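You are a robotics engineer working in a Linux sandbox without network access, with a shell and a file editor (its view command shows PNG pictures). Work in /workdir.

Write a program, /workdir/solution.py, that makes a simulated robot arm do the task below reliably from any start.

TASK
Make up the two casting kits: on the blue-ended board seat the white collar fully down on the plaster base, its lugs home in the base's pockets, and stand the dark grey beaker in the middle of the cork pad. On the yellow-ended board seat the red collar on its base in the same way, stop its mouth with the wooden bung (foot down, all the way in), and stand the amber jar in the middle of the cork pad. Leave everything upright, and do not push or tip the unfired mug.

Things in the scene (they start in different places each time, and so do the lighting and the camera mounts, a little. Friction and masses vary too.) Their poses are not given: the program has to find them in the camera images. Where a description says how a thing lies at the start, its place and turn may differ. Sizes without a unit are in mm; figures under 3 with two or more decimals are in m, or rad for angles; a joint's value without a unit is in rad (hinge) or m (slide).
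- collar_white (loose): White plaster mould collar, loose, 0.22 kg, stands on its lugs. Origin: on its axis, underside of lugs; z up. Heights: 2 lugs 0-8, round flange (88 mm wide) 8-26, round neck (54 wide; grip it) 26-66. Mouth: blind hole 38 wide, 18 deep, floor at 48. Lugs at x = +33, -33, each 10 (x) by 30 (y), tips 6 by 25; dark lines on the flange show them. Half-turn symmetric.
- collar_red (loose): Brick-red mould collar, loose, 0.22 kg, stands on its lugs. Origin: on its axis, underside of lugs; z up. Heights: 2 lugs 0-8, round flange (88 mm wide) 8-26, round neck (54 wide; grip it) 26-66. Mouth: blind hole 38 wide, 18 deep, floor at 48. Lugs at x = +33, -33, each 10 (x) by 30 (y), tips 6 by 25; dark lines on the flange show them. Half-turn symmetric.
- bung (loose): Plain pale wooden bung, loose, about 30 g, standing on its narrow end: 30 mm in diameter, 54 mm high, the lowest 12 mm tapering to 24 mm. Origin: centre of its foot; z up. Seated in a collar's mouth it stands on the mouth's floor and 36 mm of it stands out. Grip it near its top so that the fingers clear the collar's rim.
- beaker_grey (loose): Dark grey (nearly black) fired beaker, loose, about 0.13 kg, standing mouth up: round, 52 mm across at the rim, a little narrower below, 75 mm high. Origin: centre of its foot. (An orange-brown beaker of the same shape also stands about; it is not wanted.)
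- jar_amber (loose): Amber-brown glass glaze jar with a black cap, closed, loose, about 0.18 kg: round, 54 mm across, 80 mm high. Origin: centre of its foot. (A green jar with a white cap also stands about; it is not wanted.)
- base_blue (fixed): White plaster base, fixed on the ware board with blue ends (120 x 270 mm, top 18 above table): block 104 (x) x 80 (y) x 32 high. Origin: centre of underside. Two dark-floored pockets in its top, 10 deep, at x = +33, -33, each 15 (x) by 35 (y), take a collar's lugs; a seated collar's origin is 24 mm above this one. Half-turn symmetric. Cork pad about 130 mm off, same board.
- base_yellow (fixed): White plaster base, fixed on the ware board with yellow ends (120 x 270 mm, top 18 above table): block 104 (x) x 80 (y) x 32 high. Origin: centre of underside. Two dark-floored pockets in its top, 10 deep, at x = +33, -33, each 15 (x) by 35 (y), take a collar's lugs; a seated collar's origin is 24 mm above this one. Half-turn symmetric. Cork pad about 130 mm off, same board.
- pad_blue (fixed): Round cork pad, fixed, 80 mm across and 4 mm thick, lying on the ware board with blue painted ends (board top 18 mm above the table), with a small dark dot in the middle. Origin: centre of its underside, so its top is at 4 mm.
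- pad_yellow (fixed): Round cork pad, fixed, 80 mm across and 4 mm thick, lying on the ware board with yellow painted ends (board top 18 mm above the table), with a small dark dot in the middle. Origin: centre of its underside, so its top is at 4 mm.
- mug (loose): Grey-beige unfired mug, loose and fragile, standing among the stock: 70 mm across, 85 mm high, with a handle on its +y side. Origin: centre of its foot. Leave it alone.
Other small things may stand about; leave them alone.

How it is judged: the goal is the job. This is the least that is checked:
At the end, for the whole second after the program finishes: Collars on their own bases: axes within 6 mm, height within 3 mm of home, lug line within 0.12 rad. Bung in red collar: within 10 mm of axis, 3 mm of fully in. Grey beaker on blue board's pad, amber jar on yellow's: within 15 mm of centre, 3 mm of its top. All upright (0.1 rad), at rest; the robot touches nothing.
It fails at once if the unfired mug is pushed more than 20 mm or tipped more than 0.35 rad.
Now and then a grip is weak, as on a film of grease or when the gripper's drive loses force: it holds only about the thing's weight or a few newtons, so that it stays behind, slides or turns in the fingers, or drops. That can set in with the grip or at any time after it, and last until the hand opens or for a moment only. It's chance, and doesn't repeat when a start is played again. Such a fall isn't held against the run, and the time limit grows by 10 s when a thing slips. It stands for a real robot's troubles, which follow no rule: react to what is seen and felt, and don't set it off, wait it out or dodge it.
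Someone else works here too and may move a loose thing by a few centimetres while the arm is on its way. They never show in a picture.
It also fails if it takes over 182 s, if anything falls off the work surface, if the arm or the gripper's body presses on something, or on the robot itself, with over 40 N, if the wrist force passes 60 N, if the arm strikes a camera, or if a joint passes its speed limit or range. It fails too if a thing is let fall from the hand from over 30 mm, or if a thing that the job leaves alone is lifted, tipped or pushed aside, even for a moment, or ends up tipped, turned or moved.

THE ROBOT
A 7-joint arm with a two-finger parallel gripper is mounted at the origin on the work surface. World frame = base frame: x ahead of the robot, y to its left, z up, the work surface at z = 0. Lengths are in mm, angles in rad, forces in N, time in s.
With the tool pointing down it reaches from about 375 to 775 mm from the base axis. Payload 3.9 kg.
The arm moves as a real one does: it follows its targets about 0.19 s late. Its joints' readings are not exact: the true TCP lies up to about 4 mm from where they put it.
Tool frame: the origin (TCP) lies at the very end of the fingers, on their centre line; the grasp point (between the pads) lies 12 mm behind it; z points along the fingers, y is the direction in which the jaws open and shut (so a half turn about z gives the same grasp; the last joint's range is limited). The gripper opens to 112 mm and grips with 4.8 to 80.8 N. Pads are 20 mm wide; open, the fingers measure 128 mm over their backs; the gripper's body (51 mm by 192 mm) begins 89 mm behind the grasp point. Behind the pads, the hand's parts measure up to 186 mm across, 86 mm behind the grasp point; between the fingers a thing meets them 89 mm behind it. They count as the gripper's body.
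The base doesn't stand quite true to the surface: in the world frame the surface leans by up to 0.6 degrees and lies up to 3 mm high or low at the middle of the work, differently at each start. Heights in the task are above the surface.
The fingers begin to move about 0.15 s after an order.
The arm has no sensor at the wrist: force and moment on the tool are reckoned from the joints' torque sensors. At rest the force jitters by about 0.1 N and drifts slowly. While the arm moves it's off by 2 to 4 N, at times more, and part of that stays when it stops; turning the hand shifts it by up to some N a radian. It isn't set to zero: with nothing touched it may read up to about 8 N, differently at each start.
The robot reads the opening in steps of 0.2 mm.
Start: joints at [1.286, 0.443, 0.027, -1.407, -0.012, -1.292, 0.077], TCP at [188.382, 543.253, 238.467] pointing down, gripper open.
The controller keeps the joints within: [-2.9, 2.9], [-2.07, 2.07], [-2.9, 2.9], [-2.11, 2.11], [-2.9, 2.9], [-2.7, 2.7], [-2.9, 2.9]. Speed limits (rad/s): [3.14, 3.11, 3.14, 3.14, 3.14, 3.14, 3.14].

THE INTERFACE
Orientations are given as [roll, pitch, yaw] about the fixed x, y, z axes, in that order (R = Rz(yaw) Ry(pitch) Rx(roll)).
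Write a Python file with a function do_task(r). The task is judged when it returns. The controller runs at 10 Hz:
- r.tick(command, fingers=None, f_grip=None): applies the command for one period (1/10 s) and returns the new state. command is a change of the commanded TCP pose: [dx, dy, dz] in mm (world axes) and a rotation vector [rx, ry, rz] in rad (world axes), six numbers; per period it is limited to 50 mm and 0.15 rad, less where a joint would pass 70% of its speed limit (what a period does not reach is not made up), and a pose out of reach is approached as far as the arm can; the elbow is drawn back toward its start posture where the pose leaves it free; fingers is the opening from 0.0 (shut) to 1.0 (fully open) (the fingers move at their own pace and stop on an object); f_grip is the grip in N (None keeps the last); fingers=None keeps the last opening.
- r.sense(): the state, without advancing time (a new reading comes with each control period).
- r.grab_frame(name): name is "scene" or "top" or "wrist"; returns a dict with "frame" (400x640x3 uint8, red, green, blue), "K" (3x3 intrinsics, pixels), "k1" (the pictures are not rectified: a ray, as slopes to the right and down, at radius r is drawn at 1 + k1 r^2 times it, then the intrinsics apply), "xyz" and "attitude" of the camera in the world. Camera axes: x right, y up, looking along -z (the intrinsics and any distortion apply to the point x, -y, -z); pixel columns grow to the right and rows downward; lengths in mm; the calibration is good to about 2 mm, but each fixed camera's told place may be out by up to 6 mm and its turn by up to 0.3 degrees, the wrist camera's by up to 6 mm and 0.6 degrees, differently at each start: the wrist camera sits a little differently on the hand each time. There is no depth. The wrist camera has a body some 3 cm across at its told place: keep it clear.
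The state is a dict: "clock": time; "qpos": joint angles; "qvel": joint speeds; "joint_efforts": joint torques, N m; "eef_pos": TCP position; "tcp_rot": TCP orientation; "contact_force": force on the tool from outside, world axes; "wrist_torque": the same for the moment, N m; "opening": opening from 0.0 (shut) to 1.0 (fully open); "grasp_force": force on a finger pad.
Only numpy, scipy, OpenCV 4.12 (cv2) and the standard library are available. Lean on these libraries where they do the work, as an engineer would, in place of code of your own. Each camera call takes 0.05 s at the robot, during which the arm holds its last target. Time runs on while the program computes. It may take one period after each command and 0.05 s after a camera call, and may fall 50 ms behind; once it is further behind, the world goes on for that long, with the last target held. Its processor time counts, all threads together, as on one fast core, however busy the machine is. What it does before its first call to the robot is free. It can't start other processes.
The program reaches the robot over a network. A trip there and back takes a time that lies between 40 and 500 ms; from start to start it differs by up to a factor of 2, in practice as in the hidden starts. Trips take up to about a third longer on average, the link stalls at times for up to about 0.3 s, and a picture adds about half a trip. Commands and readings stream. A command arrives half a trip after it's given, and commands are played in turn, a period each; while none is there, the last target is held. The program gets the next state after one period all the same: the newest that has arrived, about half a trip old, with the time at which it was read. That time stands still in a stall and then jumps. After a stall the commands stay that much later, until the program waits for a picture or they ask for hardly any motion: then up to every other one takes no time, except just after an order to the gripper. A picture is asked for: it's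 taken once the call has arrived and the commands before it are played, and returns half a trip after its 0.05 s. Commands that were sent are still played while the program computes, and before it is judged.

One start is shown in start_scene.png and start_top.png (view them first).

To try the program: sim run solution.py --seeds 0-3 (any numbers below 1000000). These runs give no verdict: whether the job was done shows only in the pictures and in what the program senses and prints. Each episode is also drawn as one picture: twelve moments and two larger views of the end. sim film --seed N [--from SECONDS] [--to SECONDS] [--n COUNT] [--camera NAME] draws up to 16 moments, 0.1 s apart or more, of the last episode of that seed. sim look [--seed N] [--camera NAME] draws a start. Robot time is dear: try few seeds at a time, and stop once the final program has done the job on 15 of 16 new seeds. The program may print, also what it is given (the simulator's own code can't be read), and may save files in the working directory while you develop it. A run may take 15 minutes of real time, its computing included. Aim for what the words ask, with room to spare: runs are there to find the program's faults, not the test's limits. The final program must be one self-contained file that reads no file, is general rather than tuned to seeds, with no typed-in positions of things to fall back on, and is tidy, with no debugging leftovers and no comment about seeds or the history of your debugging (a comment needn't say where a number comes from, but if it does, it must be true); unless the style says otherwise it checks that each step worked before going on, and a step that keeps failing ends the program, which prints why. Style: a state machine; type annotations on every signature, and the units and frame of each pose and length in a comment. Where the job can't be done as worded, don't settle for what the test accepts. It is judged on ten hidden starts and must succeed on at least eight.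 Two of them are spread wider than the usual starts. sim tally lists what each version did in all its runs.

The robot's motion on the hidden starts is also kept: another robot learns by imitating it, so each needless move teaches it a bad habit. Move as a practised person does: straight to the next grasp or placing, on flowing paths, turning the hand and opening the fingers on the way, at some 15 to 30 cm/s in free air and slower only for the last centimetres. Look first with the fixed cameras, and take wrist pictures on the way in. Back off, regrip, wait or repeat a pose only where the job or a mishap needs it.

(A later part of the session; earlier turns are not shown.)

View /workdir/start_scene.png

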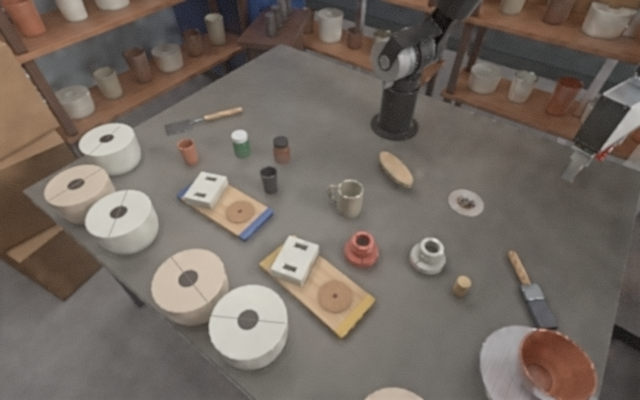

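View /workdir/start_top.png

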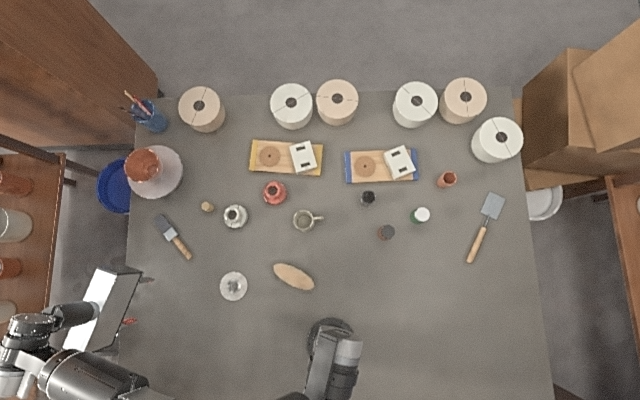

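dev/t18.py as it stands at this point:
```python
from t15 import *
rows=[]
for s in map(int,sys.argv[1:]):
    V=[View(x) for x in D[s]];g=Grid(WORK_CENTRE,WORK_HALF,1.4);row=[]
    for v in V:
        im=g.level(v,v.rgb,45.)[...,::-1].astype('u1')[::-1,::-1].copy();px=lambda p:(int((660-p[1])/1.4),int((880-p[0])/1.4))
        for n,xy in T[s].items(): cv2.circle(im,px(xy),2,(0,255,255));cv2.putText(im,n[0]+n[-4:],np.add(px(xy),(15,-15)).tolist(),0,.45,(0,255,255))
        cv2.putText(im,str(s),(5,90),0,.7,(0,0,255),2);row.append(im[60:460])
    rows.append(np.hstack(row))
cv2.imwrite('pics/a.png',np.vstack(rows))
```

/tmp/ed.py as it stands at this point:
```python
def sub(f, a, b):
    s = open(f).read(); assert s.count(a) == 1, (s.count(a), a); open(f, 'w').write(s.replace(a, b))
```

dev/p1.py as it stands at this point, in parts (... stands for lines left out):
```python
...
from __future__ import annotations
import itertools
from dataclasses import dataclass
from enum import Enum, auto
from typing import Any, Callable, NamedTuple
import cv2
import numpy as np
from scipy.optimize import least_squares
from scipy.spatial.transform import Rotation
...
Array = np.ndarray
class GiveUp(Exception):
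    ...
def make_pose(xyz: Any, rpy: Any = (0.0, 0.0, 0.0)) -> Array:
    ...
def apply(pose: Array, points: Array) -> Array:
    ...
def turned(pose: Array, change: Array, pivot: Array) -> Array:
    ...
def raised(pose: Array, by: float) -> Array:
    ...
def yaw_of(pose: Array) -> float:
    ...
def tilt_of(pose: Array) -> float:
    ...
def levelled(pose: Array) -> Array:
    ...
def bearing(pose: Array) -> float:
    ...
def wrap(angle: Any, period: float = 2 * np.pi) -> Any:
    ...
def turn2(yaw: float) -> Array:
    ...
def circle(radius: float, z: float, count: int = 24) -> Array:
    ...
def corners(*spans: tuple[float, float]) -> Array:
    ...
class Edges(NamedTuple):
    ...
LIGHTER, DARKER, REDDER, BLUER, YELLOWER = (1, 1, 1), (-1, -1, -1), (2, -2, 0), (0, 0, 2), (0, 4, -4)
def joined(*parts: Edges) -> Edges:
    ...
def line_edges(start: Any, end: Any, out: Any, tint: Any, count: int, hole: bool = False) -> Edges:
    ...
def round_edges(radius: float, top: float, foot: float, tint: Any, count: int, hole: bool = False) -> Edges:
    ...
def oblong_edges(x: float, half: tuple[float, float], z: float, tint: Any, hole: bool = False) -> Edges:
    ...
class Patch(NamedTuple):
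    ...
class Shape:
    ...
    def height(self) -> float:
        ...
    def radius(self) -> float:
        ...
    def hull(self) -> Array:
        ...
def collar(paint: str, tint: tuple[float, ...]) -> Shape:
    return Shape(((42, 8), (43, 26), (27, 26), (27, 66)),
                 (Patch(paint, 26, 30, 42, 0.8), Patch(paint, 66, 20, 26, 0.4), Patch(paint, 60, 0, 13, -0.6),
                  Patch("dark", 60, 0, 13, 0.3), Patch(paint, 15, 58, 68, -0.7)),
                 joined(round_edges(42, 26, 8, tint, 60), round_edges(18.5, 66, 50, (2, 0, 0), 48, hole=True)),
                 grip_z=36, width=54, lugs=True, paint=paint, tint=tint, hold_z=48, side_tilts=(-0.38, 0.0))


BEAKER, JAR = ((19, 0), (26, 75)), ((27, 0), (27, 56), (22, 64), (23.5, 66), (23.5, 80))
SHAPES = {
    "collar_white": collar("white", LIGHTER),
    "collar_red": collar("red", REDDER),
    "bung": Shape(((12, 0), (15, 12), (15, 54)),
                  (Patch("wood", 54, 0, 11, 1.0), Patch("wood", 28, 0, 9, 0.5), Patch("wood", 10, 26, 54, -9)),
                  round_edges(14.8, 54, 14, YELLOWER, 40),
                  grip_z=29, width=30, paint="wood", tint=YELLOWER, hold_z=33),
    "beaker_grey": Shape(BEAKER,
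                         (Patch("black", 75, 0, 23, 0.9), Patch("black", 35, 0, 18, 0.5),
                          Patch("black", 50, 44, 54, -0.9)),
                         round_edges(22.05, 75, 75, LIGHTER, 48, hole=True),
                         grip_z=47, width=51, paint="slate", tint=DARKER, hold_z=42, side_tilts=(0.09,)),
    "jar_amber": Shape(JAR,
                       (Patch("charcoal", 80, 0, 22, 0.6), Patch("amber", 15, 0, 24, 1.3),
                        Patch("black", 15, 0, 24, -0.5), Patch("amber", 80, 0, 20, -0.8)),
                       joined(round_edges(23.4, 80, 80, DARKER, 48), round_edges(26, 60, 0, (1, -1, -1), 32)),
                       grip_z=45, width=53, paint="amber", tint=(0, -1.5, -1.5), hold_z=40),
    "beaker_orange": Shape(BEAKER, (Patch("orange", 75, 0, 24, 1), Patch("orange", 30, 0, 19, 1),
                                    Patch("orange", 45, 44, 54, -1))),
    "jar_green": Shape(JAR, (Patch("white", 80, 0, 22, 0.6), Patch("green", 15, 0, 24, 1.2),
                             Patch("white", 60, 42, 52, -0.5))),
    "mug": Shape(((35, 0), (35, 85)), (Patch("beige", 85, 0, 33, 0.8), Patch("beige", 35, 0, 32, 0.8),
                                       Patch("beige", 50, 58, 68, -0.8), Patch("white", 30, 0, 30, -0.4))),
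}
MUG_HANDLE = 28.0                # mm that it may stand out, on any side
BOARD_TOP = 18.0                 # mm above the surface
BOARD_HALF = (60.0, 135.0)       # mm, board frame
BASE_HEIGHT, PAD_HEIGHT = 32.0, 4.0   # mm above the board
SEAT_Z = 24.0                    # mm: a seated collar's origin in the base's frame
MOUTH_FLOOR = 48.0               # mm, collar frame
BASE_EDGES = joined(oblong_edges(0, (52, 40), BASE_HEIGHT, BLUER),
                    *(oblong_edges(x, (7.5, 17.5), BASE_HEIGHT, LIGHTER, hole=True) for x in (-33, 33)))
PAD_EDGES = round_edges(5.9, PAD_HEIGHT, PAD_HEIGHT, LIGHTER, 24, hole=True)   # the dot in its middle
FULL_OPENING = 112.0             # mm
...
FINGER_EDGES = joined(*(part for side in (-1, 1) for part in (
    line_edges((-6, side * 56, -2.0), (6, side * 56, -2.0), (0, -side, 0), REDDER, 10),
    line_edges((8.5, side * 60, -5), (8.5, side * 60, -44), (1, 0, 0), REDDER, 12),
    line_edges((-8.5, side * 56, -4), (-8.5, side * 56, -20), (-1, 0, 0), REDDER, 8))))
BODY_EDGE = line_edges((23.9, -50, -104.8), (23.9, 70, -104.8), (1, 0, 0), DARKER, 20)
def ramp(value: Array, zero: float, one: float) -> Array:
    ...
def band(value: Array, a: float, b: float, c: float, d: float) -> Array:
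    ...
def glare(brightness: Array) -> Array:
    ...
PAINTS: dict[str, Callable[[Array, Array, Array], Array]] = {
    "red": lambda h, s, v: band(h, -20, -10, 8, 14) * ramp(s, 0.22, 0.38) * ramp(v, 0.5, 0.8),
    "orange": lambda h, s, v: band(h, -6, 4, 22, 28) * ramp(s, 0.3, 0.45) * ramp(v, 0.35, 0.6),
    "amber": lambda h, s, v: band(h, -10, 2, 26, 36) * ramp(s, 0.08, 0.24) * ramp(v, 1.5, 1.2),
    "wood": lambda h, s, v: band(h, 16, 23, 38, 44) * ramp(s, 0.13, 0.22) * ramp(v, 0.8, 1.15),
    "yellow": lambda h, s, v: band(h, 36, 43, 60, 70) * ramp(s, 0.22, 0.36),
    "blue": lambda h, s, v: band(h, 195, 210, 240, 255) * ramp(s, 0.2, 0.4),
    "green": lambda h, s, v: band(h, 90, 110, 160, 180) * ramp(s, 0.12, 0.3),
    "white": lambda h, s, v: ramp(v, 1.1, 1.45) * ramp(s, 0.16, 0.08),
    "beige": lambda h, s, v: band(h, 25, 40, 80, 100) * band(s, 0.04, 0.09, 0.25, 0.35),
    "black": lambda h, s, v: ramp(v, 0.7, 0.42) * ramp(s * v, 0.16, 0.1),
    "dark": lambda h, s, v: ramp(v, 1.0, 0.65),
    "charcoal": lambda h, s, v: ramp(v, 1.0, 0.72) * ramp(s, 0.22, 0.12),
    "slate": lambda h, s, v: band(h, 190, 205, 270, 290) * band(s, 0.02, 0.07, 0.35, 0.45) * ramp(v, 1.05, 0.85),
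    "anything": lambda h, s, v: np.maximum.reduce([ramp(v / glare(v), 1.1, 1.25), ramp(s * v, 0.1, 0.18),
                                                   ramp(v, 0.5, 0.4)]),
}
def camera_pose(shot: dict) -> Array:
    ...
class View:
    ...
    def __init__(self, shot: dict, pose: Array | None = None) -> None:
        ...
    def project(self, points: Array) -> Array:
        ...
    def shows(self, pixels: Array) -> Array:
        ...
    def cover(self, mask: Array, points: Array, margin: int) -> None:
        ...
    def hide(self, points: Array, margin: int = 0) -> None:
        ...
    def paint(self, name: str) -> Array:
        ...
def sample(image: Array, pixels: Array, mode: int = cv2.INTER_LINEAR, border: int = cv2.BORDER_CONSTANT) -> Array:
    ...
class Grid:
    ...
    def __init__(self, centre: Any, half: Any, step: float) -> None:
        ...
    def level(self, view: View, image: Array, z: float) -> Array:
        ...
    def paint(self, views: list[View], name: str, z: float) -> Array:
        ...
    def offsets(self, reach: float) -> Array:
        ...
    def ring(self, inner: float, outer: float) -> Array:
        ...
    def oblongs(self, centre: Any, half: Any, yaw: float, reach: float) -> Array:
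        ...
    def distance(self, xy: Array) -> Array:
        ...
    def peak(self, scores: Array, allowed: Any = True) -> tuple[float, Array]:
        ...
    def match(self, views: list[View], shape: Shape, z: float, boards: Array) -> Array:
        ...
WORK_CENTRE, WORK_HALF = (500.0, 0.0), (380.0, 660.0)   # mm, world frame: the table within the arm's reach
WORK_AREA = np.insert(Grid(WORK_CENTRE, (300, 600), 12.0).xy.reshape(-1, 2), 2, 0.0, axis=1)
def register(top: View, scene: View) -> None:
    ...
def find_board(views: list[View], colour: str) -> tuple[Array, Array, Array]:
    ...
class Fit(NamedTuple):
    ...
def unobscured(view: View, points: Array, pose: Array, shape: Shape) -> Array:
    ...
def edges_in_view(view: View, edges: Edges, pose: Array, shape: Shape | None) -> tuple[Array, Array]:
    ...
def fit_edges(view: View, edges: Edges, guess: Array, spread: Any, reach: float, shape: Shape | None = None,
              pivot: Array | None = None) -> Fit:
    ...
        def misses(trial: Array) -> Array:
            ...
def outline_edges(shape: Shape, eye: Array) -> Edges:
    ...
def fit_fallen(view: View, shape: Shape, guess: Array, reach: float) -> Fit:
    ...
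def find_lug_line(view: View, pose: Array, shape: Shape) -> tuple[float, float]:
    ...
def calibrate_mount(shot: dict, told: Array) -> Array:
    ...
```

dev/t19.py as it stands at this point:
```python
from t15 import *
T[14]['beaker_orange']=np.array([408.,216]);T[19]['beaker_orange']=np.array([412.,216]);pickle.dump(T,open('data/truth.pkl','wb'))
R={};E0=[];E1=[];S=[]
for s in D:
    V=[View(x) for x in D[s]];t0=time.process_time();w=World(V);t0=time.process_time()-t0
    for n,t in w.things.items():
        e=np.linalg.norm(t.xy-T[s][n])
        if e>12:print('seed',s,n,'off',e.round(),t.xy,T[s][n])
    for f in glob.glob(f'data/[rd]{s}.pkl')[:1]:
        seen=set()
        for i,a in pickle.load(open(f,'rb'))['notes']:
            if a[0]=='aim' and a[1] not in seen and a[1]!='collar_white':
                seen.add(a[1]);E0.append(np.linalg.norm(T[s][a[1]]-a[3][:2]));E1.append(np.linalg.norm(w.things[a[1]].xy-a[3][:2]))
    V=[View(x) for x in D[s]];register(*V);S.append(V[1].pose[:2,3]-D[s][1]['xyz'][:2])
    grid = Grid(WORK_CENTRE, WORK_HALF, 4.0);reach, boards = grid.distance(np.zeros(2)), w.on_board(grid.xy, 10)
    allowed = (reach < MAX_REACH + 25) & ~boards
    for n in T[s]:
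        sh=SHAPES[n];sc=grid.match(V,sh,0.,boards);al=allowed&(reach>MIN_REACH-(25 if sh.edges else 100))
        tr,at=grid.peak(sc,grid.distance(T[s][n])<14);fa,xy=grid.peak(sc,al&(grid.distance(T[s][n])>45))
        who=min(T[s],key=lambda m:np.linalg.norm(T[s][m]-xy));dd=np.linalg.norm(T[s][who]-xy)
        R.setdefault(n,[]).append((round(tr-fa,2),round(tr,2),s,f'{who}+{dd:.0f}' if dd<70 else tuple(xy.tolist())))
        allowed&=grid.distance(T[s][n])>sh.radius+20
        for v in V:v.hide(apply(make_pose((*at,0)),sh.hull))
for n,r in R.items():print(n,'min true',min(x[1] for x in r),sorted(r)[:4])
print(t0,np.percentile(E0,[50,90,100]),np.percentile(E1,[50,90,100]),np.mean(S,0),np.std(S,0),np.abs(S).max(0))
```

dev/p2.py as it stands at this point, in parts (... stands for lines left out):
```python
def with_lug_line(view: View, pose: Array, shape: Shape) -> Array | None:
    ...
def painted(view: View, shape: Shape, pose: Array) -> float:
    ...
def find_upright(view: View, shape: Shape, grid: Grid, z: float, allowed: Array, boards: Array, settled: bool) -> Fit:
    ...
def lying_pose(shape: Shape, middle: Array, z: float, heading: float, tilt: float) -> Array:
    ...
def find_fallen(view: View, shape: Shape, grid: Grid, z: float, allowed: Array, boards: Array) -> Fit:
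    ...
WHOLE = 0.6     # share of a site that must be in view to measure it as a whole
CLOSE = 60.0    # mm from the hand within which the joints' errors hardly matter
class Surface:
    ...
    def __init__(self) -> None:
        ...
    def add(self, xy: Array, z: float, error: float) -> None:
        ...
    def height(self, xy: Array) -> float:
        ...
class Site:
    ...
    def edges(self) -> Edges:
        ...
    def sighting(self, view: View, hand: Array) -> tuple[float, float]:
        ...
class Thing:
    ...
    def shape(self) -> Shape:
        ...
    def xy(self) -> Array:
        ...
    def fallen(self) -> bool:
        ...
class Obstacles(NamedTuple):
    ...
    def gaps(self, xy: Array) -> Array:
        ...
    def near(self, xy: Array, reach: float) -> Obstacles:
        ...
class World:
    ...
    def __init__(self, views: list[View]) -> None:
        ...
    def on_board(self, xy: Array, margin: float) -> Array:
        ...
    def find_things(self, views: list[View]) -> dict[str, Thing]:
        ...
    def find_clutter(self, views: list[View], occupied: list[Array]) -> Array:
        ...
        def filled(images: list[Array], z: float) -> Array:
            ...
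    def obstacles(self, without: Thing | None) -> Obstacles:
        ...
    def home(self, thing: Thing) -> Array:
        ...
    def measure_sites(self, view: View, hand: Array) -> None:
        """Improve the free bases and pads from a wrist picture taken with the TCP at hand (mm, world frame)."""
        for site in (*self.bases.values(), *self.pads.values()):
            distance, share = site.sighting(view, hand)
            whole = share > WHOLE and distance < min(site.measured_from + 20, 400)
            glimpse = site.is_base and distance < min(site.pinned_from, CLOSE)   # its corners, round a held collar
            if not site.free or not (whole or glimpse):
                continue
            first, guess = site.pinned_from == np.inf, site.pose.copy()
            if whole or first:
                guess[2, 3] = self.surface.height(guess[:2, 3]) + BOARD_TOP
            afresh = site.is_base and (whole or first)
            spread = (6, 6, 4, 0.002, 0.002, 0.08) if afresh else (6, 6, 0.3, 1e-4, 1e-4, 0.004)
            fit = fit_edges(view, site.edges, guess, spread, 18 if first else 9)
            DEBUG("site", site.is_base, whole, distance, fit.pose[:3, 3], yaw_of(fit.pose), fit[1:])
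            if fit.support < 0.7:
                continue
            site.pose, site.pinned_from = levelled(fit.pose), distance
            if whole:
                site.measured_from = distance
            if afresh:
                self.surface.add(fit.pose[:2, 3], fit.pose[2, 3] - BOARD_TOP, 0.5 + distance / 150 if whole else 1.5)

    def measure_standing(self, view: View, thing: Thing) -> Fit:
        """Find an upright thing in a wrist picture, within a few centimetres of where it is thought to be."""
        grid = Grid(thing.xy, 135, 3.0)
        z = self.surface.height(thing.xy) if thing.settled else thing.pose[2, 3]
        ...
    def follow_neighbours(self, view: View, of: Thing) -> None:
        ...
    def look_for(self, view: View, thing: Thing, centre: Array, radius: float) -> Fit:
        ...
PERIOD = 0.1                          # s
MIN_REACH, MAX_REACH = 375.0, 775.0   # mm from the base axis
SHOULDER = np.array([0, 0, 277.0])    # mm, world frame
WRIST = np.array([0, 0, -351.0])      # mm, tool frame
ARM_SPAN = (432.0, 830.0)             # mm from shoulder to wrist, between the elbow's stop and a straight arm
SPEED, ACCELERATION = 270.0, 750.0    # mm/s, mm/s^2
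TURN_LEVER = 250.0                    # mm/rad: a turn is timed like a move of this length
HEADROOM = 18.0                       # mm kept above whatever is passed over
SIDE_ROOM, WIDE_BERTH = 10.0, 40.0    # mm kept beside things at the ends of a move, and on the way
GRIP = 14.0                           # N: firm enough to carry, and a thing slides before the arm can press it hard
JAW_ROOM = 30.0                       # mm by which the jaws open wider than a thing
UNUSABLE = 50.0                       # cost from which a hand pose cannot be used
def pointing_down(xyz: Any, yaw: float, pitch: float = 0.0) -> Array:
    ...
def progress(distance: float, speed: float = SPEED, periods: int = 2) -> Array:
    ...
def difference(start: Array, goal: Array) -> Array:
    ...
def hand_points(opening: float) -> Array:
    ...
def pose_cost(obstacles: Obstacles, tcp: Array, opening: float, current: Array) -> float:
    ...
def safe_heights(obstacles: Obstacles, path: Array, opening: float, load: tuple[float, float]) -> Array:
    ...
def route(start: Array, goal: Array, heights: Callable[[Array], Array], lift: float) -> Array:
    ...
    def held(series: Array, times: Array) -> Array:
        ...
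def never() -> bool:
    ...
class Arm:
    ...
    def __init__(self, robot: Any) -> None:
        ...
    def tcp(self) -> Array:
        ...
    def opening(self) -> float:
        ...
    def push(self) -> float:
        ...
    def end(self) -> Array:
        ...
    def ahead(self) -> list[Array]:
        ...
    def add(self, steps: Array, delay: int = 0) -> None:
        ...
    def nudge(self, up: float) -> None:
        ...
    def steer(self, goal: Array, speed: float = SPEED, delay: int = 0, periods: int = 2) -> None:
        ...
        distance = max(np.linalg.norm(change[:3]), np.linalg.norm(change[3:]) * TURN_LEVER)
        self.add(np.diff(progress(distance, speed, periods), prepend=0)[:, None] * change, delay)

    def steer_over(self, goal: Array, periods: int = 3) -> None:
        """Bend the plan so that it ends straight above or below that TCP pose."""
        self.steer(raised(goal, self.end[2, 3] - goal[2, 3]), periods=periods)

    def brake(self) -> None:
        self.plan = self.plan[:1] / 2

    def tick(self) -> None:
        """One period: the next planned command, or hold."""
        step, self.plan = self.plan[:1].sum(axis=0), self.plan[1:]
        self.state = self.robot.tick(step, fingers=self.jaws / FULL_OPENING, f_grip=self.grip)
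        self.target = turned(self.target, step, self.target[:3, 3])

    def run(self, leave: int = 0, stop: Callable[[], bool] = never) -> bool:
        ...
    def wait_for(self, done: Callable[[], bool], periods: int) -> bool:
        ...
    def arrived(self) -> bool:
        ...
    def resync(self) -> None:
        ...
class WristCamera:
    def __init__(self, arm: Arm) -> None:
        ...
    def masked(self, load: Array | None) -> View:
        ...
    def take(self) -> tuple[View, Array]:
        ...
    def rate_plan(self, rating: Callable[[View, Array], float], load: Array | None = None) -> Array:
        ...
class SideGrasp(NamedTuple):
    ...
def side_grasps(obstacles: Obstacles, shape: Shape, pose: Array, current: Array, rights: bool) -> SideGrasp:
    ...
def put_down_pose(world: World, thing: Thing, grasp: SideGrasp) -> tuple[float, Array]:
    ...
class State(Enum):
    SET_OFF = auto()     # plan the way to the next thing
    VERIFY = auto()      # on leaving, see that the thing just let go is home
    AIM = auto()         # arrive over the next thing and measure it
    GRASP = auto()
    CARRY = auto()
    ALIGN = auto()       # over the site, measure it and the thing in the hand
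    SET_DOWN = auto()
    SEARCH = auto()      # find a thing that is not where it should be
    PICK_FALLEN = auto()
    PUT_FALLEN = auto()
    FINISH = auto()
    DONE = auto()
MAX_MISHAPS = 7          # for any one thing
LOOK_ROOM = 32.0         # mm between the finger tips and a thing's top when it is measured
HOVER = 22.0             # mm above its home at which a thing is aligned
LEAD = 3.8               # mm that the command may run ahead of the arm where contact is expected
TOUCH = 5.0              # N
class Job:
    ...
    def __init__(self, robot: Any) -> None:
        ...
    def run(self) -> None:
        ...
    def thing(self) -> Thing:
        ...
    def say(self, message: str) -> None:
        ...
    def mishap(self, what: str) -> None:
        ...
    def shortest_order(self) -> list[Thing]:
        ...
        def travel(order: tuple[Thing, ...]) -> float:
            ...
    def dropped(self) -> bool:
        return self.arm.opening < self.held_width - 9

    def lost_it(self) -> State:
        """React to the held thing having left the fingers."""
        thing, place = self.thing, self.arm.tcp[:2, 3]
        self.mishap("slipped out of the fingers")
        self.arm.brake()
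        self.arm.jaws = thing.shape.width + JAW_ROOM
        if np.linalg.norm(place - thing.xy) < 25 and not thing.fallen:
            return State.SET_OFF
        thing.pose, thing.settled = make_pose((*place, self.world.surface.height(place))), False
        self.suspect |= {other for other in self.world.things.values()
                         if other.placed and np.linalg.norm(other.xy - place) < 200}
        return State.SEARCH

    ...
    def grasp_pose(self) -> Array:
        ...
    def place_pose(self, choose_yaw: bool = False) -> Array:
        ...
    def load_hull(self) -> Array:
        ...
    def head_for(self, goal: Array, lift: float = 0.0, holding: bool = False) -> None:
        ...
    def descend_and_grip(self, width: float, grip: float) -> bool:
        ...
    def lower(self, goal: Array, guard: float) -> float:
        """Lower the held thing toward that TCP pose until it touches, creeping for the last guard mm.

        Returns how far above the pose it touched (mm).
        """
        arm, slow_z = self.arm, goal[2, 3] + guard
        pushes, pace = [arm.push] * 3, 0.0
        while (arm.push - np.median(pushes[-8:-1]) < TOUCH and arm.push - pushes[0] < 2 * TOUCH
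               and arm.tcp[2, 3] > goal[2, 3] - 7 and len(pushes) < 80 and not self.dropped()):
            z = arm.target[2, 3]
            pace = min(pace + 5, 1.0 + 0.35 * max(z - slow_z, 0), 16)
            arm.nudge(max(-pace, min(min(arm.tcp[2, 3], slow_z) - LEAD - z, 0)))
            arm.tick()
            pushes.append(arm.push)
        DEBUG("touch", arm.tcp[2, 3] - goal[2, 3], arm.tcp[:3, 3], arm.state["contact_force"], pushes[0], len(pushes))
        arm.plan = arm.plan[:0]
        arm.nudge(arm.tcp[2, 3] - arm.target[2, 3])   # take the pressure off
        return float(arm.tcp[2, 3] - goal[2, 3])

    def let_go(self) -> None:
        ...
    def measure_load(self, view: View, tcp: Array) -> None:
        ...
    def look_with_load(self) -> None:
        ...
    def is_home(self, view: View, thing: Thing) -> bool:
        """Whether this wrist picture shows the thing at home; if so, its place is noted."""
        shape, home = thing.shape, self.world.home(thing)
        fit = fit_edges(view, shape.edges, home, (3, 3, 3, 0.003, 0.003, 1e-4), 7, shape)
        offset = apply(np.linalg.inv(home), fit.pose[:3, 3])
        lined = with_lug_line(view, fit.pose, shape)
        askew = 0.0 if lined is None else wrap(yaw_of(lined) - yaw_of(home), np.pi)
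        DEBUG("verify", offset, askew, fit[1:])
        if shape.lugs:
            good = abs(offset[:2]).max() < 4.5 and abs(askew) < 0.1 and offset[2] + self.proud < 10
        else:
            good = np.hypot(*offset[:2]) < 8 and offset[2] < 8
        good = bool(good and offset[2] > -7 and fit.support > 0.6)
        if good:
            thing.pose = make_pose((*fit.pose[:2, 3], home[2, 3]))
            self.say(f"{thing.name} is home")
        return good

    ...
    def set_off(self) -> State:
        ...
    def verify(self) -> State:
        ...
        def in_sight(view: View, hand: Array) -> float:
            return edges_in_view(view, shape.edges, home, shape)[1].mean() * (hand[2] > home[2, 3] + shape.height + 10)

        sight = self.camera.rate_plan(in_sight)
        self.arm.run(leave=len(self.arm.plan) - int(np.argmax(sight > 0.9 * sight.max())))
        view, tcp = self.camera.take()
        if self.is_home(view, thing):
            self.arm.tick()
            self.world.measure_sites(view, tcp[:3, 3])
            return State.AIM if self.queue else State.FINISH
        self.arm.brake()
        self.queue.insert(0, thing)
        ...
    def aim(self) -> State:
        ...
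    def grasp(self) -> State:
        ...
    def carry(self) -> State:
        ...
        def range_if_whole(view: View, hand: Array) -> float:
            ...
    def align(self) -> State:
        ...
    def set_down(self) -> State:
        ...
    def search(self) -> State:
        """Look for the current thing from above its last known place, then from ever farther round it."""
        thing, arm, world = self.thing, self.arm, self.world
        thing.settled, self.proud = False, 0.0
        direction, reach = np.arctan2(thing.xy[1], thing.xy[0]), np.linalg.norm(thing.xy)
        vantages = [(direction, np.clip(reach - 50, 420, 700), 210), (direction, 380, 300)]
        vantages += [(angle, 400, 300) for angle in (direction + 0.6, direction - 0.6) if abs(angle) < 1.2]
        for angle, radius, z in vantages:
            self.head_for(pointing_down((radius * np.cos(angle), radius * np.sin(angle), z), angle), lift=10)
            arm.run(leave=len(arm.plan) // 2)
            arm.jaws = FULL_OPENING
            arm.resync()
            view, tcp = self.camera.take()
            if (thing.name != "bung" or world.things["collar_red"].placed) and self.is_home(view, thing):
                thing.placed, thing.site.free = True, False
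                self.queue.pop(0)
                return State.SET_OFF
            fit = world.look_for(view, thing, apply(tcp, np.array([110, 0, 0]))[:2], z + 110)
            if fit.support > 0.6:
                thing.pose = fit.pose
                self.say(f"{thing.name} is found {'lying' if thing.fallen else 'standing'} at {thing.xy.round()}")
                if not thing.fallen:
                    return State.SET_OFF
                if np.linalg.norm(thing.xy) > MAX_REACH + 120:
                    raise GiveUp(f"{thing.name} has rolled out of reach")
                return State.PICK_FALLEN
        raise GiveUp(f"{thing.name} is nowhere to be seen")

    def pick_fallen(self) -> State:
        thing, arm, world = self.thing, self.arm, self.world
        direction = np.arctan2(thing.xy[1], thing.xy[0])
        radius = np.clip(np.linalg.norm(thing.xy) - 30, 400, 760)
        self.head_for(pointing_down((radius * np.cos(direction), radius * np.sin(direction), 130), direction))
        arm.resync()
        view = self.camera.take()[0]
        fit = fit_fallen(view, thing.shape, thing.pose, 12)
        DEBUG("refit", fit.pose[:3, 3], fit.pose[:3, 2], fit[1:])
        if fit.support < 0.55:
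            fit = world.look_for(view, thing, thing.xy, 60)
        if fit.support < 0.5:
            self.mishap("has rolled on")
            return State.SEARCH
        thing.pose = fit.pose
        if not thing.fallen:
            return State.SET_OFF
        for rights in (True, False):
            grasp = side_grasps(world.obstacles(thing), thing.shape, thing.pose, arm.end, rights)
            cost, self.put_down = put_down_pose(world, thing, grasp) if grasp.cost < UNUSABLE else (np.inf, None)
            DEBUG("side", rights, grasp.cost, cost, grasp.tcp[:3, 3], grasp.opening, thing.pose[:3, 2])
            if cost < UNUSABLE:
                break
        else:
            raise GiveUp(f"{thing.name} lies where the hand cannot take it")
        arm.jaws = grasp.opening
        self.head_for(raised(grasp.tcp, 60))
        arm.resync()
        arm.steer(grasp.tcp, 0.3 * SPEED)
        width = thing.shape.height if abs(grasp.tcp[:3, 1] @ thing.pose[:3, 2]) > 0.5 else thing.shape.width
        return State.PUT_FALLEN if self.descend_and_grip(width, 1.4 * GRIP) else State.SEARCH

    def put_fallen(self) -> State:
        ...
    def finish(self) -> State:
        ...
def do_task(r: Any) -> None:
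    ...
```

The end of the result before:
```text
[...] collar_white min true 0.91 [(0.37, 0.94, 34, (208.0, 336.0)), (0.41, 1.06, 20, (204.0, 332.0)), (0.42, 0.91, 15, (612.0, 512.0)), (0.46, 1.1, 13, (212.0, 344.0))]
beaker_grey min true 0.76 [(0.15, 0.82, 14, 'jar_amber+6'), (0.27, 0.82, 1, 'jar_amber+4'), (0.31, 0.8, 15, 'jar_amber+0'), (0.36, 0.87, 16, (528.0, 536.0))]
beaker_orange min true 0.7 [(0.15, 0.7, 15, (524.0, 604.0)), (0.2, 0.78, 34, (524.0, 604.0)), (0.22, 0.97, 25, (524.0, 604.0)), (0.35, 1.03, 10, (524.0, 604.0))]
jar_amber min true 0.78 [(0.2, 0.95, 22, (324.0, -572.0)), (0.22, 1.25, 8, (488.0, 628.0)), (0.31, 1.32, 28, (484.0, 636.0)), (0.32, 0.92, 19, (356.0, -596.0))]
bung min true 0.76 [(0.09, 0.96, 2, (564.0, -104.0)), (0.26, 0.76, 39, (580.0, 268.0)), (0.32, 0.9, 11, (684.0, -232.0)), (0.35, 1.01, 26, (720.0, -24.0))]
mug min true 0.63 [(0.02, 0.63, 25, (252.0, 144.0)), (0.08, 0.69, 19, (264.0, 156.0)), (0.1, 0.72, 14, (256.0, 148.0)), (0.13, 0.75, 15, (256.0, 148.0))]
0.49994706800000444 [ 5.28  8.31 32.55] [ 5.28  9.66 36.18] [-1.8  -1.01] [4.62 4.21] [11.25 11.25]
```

```bash
cd /workdir && python3 dev/t18.py 2 25; python3 - <<'EOF'
import sys;sys.path.insert(0,'dev')
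from t15 import *
for s,p in((2,(564,-104)),(39,(580,268)),(11,(684,-232)),(26,(720,-24))):
    V=[View(x) for x in D[s]];w=World(V)
    print(s,[(abs((np.array(p)-b[:2,3])@b[:2,:2])-BOARD_HALF).round() for b in w.boards.values()])
g=[]
for s in D:
    w=World([View(x) for x in D[s]]);g.append(min((abs((T[s]['bung']-b[:2,3])@b[:2,:2])-BOARD_HALF).max() for b in w.boards.values()))
print(np.sort(g).round())
print({n:np.round(np.percentile([np.linalg.norm(T[s][n]) for s in T],[0,100])) for n in T[0]})
EOF
```

View /workdir/pics/a.png

```text
2 [array([11., 20.]), array([-27.,  11.])]
39 [array([-24., 393.]), array([ 10., -21.])]
11 [array([-18., 203.]), array([  10., -113.])]
26 [array([117.,  45.]), array([-8., 10.])]
[ 36.  39.  41.  42.  43.  53.  54.  56.  57.  59.  66.  68.  69.  71.  76.  80.  82.  92.  97. 100. 120. 121. 125. 131. 132. 133. 144. 160. 160. 172. 174. 174. 177. 181. 196. 197. 200. 209. 212.
 217.]
{'collar_red': array([418., 713.]), 'jar_green': array([312., 736.]), 'collar_white': array([424., 716.]), 'beaker_grey': array([419., 711.]), 'beaker_orange': array([331., 742.]), 'jar_amber': array([426., 713.]), 'bung': array([424., 718.]), 'mug': array([316., 773.])}
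```

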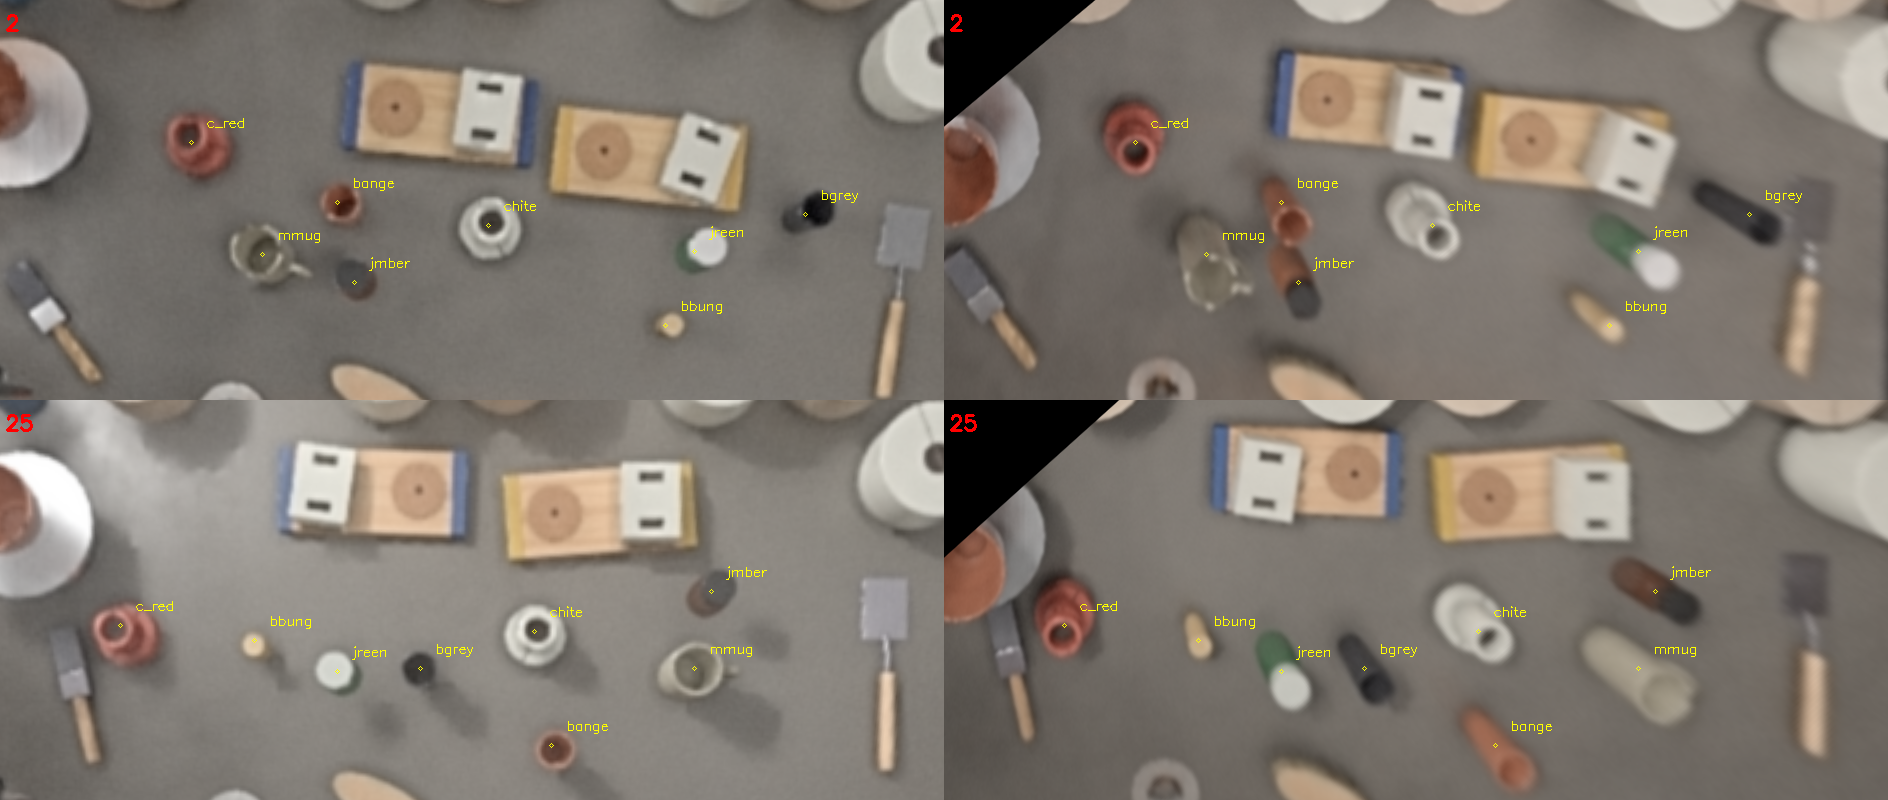

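```bash
cd /workdir && cat > /tmp/e4.py <<'EOF'
import sys; sys.path.insert(0,'/tmp')
from ed import sub
p1,p2='dev/p1.py','dev/p2.py'
sub(p1,'''Patch("beige", 50, 58, 68, -0.8), Patch("white", 30, 0, 30, -0.4))),''','''Patch("beige", 50, 58, 68, -0.8), Patch("white", 30, 0, 30, -0.4),
                                       Patch("wood", 35, 0, 32, -0.5))),''')
sub(p2,"allowed = (reach < MAX_REACH + 25) & ~boards","allowed = (reach < MAX_REACH + 25) & ~self.on_board(grid.xy, 20)")
sub(p2,'''            if whole:
                site.measured_from = distance
            if afresh:
                self.surface.add(fit.pose[:2, 3], fit.pose[2, 3] - BOARD_TOP, 0.5 + distance / 150 if whole else 1.5)
''','''            if afresh:
                self.surface.add(fit.pose[:2, 3], fit.pose[2, 3] - BOARD_TOP, 0.5 + distance / 150 if whole else 2.0)
            if whole:
                site.measured_from = distance
            elif first:   # corners alone give a poor height
                site.pose[2, 3] = self.surface.height(fit.pose[:2, 3]) + BOARD_TOP
''')
sub(p2,"goal[2, 3] - 7 and","goal[2, 3] - 9 and")
sub(p2,"offset[2] > -7 and","offset[2] > -9 and")
sub(p2,'''        return self.arm.opening < self.held_width - 9
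''','''        return self.arm.opening < self.held_width - (4 if self.arm.state["grasp_force"] < 0.1 else 9)
''')
sub(p2,'''        self.arm.brake()
        self.arm.jaws = thing.shape.width + JAW_ROOM
        if np''','''        self.arm.jaws = thing.shape.width + JAW_ROOM
        self.arm.brake()
        if np''')
sub(p2,'''    def brake(self) -> None:
        self.plan = self.plan[:1] / 2
''','''    def brake(self) -> None:
        """Drop the plan, and take back at once the part of a descent that the arm has not yet been seen to make."""
        self.plan = self.plan[:1] / 2
        self.nudge(max(self.tcp[2, 3] - self.end[2, 3], 0))
''')
sub(p2,'''                thing.pose = fit.pose
                self.say(f"{thing.name} is found''','''                thing.pose = fit.pose
                world.clutter = world.clutter[np.hypot(*(world.clutter[:, :2] - thing.xy).T) > thing.shape.radius + 20]
                self.say(f"{thing.name} is found''')
EOF
python3 /tmp/e4.py; cat dev/p1.py dev/p2.py dev/tail.py > dev/full.py; sed -i 's/< MAX_REACH + 25) & ~boards/< MAX_REACH + 25) \& ~w.on_board(grid.xy,20)/' dev/t19.py; python3 dev/t19.py; python3 - <<'EOF'
import pickle,glob,numpy as np
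# grasp force while held: minimum seen with the thing still in the fingers
for f in sorted(glob.glob('data/r*.pkl')):
    L=pickle.load(open(f,'rb'));T=L['ticks']
    print(f,[(round(t[3]['clock'],1),round(t[3]['opening']*112),round(t[3]['grasp_force'],1)) for a,t in zip(T,T[1:]) if t[1]==0 and a[3]['grasp_force']>0.1 and t[3]['grasp_force']<9][:12])
EOF
```

```text
seed 16 beaker_orange off 13.0 [ 460. -152.] [ 464. -140.]
collar_red min true 0.57 [(0.27, 0.57, 20, 'beaker_grey+0'), (0.31, 0.61, 18, 'beaker_grey+9'), (0.34, 0.64, 3, 'beaker_grey+11'), (0.35, 0.65, 15, 'jar_amber+9')]
jar_green min true 0.6 [(0.11, 0.62, 14, (184.0, -212.0)), (0.19, 0.6, 22, (792.0, 112.0)), (0.2, 0.62, 6, 'collar_white+46'), (0.2, 0.73, 5, (188.0, -220.0))]
collar_white min true 0.91 [(0.37, 0.94, 34, (208.0, 336.0)), (0.41, 1.06, 20, (204.0, 332.0)), (0.42, 0.91, 15, (612.0, 512.0)), (0.46, 1.1, 13, (212.0, 344.0))]
beaker_grey min true 0.76 [(0.15, 0.82, 14, 'jar_amber+6'), (0.27, 0.82, 1, 'jar_amber+4'), (0.31, 0.8, 15, 'jar_amber+0'), (0.36, 0.87, 16, (528.0, 536.0))]
beaker_orange min true 0.7 [(0.15, 0.7, 15, (524.0, 604.0)), (0.2, 0.78, 34, (524.0, 604.0)), (0.22, 0.97, 25, (524.0, 604.0)), (0.35, 1.03, 10, (524.0, 604.0))]
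jar_amber min true 0.78 [(0.2, 0.95, 22, (324.0, -572.0)), (0.22, 1.25, 8, (488.0, 628.0)), (0.31, 1.32, 28, (484.0, 636.0)), (0.32, 0.92, 19, (356.0, -596.0))]
bung min true 0.76 [(0.42, 0.9, 11, (300.0, -520.0)), (0.42, 0.96, 9, (352.0, 516.0)), (0.43, 0.76, 39, (316.0, 488.0)), (0.43, 0.91, 19, (356.0, 536.0))]
mug min true 0.63 [(0.22, 0.88, 16, 'mug+46'), (0.23, 0.63, 25, (268.0, 144.0)), (0.28, 0.69, 19, (276.0, 156.0)), (0.3, 0.82, 35, (340.0, -524.0))]
0.49315000800000064 [ 5.28  8.31 32.55] [ 5.28  9.66 36.18] [-1.8  -1.01] [4.62 4.21] [11.25 11.25]
data/r0.pkl [(4.4, 55, 4.9), (4.5, 55, 4.6), (19.4, 34, 0.0)]
data/r1.pkl []
data/r16.pkl [(4.3, 45, 0.0)]
data/r17.pkl [(4.0, 52, 5.8), (4.1, 52, 5.7), (4.2, 50, 6.0), (4.3, 48, 5.7), (4.4, 47, 0.0), (7.2, 37, 0.0)]
data/r18.pkl []
data/r19.pkl [(7.2, 49, 0.9)]
data/r2.pkl []
data/r3.pkl [(21.5, 50, 4.5), (21.6, 50, 3.8), (21.7, 50, 3.8), (21.8, 50, 3.8), (21.9, 44, 0.0), (41.6, 30, 8.5), (41.7, 30, 8.4), (41.8, 30, 8.4), (41.9, 30, 8.4), (42.0, 30, 8.4), (42.3, 30, 8.4), (42.4, 30, 8.4)]
data/r4.pkl []
data/r5.pkl [(17.3, 34, 0.0)]
data/r6.pkl []
data/r7.pkl []
```

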